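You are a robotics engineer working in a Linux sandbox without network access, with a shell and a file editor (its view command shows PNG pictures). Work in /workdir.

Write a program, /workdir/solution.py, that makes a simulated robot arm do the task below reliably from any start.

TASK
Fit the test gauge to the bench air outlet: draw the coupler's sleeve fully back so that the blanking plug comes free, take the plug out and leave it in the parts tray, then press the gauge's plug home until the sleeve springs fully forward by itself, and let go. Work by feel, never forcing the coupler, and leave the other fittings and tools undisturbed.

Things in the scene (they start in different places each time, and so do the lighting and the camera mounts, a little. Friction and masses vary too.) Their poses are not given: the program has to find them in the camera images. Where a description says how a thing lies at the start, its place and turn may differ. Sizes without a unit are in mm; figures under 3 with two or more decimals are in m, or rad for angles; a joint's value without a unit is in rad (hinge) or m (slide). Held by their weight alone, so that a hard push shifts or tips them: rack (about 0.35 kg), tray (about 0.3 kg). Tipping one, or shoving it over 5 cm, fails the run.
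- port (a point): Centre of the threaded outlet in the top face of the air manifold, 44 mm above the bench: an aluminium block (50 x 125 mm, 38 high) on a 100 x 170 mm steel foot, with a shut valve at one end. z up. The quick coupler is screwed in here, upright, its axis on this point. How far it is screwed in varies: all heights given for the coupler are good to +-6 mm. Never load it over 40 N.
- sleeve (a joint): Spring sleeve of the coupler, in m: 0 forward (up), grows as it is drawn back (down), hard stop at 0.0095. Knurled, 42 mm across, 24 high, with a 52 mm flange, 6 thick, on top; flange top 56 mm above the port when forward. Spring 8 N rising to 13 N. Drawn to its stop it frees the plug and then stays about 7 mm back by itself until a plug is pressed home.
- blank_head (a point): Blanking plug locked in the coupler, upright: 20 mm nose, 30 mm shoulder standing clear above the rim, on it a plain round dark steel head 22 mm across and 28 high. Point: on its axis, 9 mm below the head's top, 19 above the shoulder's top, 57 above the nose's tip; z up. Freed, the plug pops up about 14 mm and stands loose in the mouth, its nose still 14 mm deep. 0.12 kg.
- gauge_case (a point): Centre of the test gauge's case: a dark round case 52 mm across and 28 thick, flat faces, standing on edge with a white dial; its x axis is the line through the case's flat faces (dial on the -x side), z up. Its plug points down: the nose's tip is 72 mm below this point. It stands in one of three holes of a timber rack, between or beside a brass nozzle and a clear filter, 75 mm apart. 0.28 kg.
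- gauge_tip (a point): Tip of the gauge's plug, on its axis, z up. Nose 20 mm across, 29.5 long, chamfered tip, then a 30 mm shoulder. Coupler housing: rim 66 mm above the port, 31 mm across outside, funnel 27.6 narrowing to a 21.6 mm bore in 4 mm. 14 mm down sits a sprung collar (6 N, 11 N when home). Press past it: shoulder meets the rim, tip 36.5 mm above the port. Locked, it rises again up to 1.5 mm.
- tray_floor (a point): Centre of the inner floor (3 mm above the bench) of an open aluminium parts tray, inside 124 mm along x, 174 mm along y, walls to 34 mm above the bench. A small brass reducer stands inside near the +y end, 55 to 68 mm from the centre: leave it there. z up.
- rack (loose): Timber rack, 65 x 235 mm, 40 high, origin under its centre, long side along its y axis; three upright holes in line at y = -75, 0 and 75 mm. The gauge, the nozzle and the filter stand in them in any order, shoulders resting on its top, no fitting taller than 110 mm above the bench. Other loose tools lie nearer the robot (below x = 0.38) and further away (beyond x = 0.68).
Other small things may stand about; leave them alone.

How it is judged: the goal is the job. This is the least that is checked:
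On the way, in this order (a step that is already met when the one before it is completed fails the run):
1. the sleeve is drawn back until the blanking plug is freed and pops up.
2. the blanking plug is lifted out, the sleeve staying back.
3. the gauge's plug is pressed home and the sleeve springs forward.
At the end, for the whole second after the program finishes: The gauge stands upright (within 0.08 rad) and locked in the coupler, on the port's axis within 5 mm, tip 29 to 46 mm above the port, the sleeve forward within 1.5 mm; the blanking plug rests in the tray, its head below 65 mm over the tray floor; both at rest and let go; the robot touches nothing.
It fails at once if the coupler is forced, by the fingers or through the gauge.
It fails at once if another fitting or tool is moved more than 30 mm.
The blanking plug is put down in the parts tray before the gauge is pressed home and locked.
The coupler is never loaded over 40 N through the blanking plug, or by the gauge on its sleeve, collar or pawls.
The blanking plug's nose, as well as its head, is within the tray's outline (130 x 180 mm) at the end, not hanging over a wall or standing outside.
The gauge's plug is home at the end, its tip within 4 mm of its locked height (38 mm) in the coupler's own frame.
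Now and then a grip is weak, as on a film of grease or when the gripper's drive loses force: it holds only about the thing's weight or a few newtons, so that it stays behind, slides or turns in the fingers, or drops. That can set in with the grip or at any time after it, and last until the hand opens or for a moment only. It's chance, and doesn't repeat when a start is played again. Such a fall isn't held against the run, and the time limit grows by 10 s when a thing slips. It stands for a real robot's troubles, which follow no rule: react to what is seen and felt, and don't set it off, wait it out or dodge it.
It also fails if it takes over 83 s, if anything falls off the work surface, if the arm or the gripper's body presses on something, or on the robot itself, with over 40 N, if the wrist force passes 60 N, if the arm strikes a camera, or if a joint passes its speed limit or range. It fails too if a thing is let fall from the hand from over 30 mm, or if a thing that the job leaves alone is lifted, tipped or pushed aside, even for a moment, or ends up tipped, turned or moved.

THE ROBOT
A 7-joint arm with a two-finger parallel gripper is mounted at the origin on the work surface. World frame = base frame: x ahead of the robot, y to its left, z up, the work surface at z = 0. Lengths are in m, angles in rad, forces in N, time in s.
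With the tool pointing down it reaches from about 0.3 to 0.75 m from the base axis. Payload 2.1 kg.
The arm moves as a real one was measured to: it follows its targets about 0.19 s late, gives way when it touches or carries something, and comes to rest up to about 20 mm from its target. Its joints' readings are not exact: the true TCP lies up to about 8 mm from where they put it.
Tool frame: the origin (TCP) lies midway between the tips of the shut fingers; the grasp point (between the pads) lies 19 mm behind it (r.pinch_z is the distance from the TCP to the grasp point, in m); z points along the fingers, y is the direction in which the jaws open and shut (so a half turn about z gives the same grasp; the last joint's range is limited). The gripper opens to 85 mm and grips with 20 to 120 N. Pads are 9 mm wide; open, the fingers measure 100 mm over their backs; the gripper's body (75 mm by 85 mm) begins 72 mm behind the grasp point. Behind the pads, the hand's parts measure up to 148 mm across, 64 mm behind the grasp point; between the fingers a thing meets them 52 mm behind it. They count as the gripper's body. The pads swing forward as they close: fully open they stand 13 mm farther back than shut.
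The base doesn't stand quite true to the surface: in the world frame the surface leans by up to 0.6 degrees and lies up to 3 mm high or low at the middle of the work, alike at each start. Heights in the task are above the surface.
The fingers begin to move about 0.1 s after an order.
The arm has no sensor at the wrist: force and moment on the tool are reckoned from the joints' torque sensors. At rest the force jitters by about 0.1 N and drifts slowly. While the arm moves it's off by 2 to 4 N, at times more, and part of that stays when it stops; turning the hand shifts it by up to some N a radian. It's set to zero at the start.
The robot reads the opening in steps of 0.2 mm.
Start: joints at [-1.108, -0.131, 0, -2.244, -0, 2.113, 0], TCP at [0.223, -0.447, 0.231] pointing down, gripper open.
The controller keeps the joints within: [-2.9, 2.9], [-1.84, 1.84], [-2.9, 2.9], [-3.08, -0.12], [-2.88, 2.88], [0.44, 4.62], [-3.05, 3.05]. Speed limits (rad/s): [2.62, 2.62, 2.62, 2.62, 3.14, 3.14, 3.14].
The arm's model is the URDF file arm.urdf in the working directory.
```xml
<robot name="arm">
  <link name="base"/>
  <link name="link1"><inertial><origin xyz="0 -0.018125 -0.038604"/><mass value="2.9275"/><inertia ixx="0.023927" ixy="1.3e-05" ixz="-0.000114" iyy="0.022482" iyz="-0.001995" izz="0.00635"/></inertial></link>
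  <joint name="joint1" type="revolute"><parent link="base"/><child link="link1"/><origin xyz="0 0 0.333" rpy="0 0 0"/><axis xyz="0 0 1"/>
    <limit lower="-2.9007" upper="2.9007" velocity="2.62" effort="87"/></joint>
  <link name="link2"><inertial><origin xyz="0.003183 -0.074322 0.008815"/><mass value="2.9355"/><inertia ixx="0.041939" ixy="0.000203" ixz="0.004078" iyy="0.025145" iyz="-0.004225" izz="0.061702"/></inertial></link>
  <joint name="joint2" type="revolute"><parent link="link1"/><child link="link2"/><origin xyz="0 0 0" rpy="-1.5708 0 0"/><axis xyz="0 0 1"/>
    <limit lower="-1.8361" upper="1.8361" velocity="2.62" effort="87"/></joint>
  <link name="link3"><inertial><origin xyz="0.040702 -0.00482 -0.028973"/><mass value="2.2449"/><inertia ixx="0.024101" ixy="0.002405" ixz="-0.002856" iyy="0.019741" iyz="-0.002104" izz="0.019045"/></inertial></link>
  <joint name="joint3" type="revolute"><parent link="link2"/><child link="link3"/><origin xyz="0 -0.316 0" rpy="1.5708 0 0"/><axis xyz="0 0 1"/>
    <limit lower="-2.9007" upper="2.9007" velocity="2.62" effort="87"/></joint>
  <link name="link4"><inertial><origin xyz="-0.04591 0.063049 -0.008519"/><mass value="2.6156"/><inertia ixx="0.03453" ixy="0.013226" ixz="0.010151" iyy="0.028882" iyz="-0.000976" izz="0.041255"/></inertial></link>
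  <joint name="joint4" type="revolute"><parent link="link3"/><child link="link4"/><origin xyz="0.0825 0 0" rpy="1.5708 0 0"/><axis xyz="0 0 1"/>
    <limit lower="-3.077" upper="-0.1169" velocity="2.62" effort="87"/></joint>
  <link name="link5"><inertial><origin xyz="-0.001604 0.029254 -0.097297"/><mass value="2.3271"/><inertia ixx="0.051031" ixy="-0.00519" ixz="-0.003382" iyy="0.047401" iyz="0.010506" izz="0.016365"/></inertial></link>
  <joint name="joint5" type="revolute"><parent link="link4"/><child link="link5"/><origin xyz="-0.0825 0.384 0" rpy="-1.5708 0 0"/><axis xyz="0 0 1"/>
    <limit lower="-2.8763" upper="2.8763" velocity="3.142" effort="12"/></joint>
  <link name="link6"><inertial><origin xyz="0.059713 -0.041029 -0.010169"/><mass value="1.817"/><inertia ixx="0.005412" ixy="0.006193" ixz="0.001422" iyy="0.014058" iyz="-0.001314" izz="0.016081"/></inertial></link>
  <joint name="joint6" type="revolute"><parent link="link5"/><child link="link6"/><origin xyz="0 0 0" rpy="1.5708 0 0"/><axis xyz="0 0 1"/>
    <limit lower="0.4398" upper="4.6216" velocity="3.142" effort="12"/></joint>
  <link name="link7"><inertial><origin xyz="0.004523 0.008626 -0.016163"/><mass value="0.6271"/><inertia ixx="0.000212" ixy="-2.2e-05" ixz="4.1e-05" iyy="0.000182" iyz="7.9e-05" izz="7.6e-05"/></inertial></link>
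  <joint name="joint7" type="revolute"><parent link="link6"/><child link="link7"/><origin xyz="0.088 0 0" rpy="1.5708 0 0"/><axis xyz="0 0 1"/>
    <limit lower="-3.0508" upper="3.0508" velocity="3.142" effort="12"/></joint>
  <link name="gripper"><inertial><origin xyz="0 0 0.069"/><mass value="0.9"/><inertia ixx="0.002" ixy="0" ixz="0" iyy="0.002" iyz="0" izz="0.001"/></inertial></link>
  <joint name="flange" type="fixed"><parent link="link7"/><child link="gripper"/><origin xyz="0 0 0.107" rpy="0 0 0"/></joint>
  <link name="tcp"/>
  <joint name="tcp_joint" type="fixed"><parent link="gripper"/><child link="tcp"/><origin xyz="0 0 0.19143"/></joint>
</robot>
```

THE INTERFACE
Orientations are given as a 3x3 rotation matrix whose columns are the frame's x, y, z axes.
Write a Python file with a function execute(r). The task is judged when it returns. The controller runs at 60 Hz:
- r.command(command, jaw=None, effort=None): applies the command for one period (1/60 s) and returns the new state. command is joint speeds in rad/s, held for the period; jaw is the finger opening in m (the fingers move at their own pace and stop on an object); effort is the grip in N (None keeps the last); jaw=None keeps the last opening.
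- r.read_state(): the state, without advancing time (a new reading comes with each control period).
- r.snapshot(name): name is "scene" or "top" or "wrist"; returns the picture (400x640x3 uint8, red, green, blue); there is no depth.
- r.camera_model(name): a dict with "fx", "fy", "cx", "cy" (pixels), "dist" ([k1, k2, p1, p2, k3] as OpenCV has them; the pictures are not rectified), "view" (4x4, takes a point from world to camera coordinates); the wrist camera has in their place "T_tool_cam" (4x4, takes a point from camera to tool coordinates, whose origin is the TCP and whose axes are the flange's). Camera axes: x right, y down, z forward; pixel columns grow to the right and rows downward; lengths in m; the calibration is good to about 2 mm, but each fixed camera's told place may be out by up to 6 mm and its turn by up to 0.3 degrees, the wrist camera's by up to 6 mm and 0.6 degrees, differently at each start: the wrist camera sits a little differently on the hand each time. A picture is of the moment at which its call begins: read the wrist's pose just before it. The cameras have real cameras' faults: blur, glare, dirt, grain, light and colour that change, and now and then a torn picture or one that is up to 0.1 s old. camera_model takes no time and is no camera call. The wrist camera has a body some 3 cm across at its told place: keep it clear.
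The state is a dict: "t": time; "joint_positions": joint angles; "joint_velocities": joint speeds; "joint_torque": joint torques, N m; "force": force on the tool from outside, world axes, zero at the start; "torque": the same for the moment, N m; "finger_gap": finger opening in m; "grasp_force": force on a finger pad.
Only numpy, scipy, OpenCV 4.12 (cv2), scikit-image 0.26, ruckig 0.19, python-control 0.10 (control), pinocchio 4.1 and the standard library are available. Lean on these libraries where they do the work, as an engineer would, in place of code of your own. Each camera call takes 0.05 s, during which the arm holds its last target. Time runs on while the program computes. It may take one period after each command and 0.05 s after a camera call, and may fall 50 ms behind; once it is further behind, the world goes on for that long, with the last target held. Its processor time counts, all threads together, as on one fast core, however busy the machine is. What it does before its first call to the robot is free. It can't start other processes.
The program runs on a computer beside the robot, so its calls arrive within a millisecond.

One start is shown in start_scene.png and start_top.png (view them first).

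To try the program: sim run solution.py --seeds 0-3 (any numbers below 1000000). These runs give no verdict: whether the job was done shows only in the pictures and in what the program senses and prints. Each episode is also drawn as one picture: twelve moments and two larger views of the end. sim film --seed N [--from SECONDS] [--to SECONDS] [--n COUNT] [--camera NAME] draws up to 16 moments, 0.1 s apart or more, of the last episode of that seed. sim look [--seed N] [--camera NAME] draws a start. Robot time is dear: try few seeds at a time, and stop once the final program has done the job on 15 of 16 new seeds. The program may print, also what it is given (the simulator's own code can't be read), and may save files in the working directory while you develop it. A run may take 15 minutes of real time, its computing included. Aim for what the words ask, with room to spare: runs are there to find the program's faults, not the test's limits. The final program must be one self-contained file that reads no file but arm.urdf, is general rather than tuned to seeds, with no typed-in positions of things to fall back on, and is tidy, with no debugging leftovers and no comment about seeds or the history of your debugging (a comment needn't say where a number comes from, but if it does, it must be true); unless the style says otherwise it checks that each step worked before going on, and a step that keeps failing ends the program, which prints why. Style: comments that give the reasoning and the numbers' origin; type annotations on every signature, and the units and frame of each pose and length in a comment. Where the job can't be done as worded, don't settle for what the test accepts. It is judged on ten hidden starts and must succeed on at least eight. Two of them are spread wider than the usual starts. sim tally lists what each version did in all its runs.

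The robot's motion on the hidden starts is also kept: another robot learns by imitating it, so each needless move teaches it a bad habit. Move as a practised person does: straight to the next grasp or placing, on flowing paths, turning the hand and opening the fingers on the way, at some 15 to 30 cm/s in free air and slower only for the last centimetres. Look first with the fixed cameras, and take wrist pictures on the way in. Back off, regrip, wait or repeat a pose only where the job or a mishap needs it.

```bash
cd /workdir; ls -la; sim --help; sim run --help; sim look --help; nproc
```

View /workdir/start_scene.png

View /workdir/start_top.png

```text
total 760
drwxr-xr-x  3 agent agent   4096 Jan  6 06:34 .
drwxr-xr-x 23 root  root    4096 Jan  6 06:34 ..
-rw-r--r--  1 agent agent   3549 Jan  1  1970 arm.urdf
drwxr-xr-x  2 agent agent   4096 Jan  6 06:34 pics
-rw-r--r--  1 agent agent 450375 Jan  1  1970 start_scene.png
-rw-r--r--  1 agent agent 308838 Jan  1  1970 start_top.png
usage: sim [-h] {run,look,film,tally} ...

positional arguments:
  {run,look,film,tally}

options:
  -h, --help            show this help message and exit
usage: sim run [-h] [--seeds SEEDS] [--film] program

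positional arguments:
  program

options:
  -h, --help     show this help message and exit
  --seeds SEEDS
  --film
usage: sim look [-h] [--seed SEED] [--camera CAMERA]

options:
  -h, --help       show this help message and exit
  --seed SEED
  --camera CAMERA
4
```

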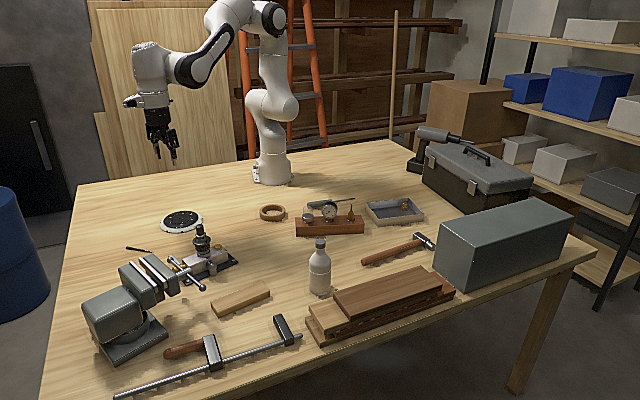

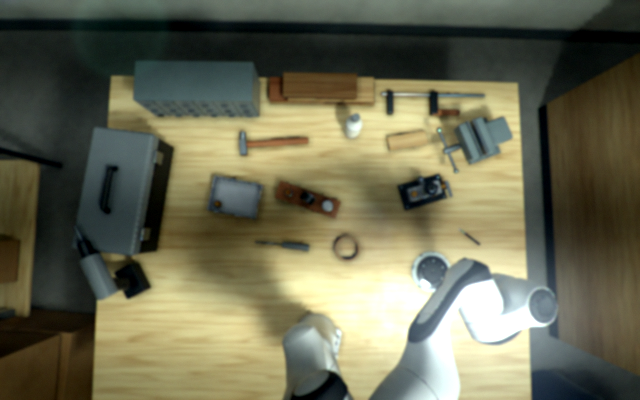

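```bash
cd /workdir; sim film --help; sim tally; for s in 1 2 3; do sim look --seed $s; done; sim look --seed 1 --camera wrist; ls pics; python -c "import cv2,pinocchio,ruckig;print(cv2.__version__)"; python -c "import matplotlib"; python -c "import mujoco"
```

```text
usage: sim film [-h] [--seed SEED] [--from START] [--to STOP] [--n N]
                [--camera CAMERA]

options:
  -h, --help       show this help message and exit
  --seed SEED
  --from START
  --to STOP
  --n N
  --camera CAMERA
no runs yet
picture: /workdir/pics/look_1.png
picture: /workdir/pics/look_2.png
picture: /workdir/pics/look_3.png
picture: /workdir/pics/look_4.png
look_1.png
look_2.png
look_3.png
look_4.png
4.12.0
```

View /workdir/pics/look_1.png

View /workdir/pics/look_2.png

View /workdir/pics/look_4.png

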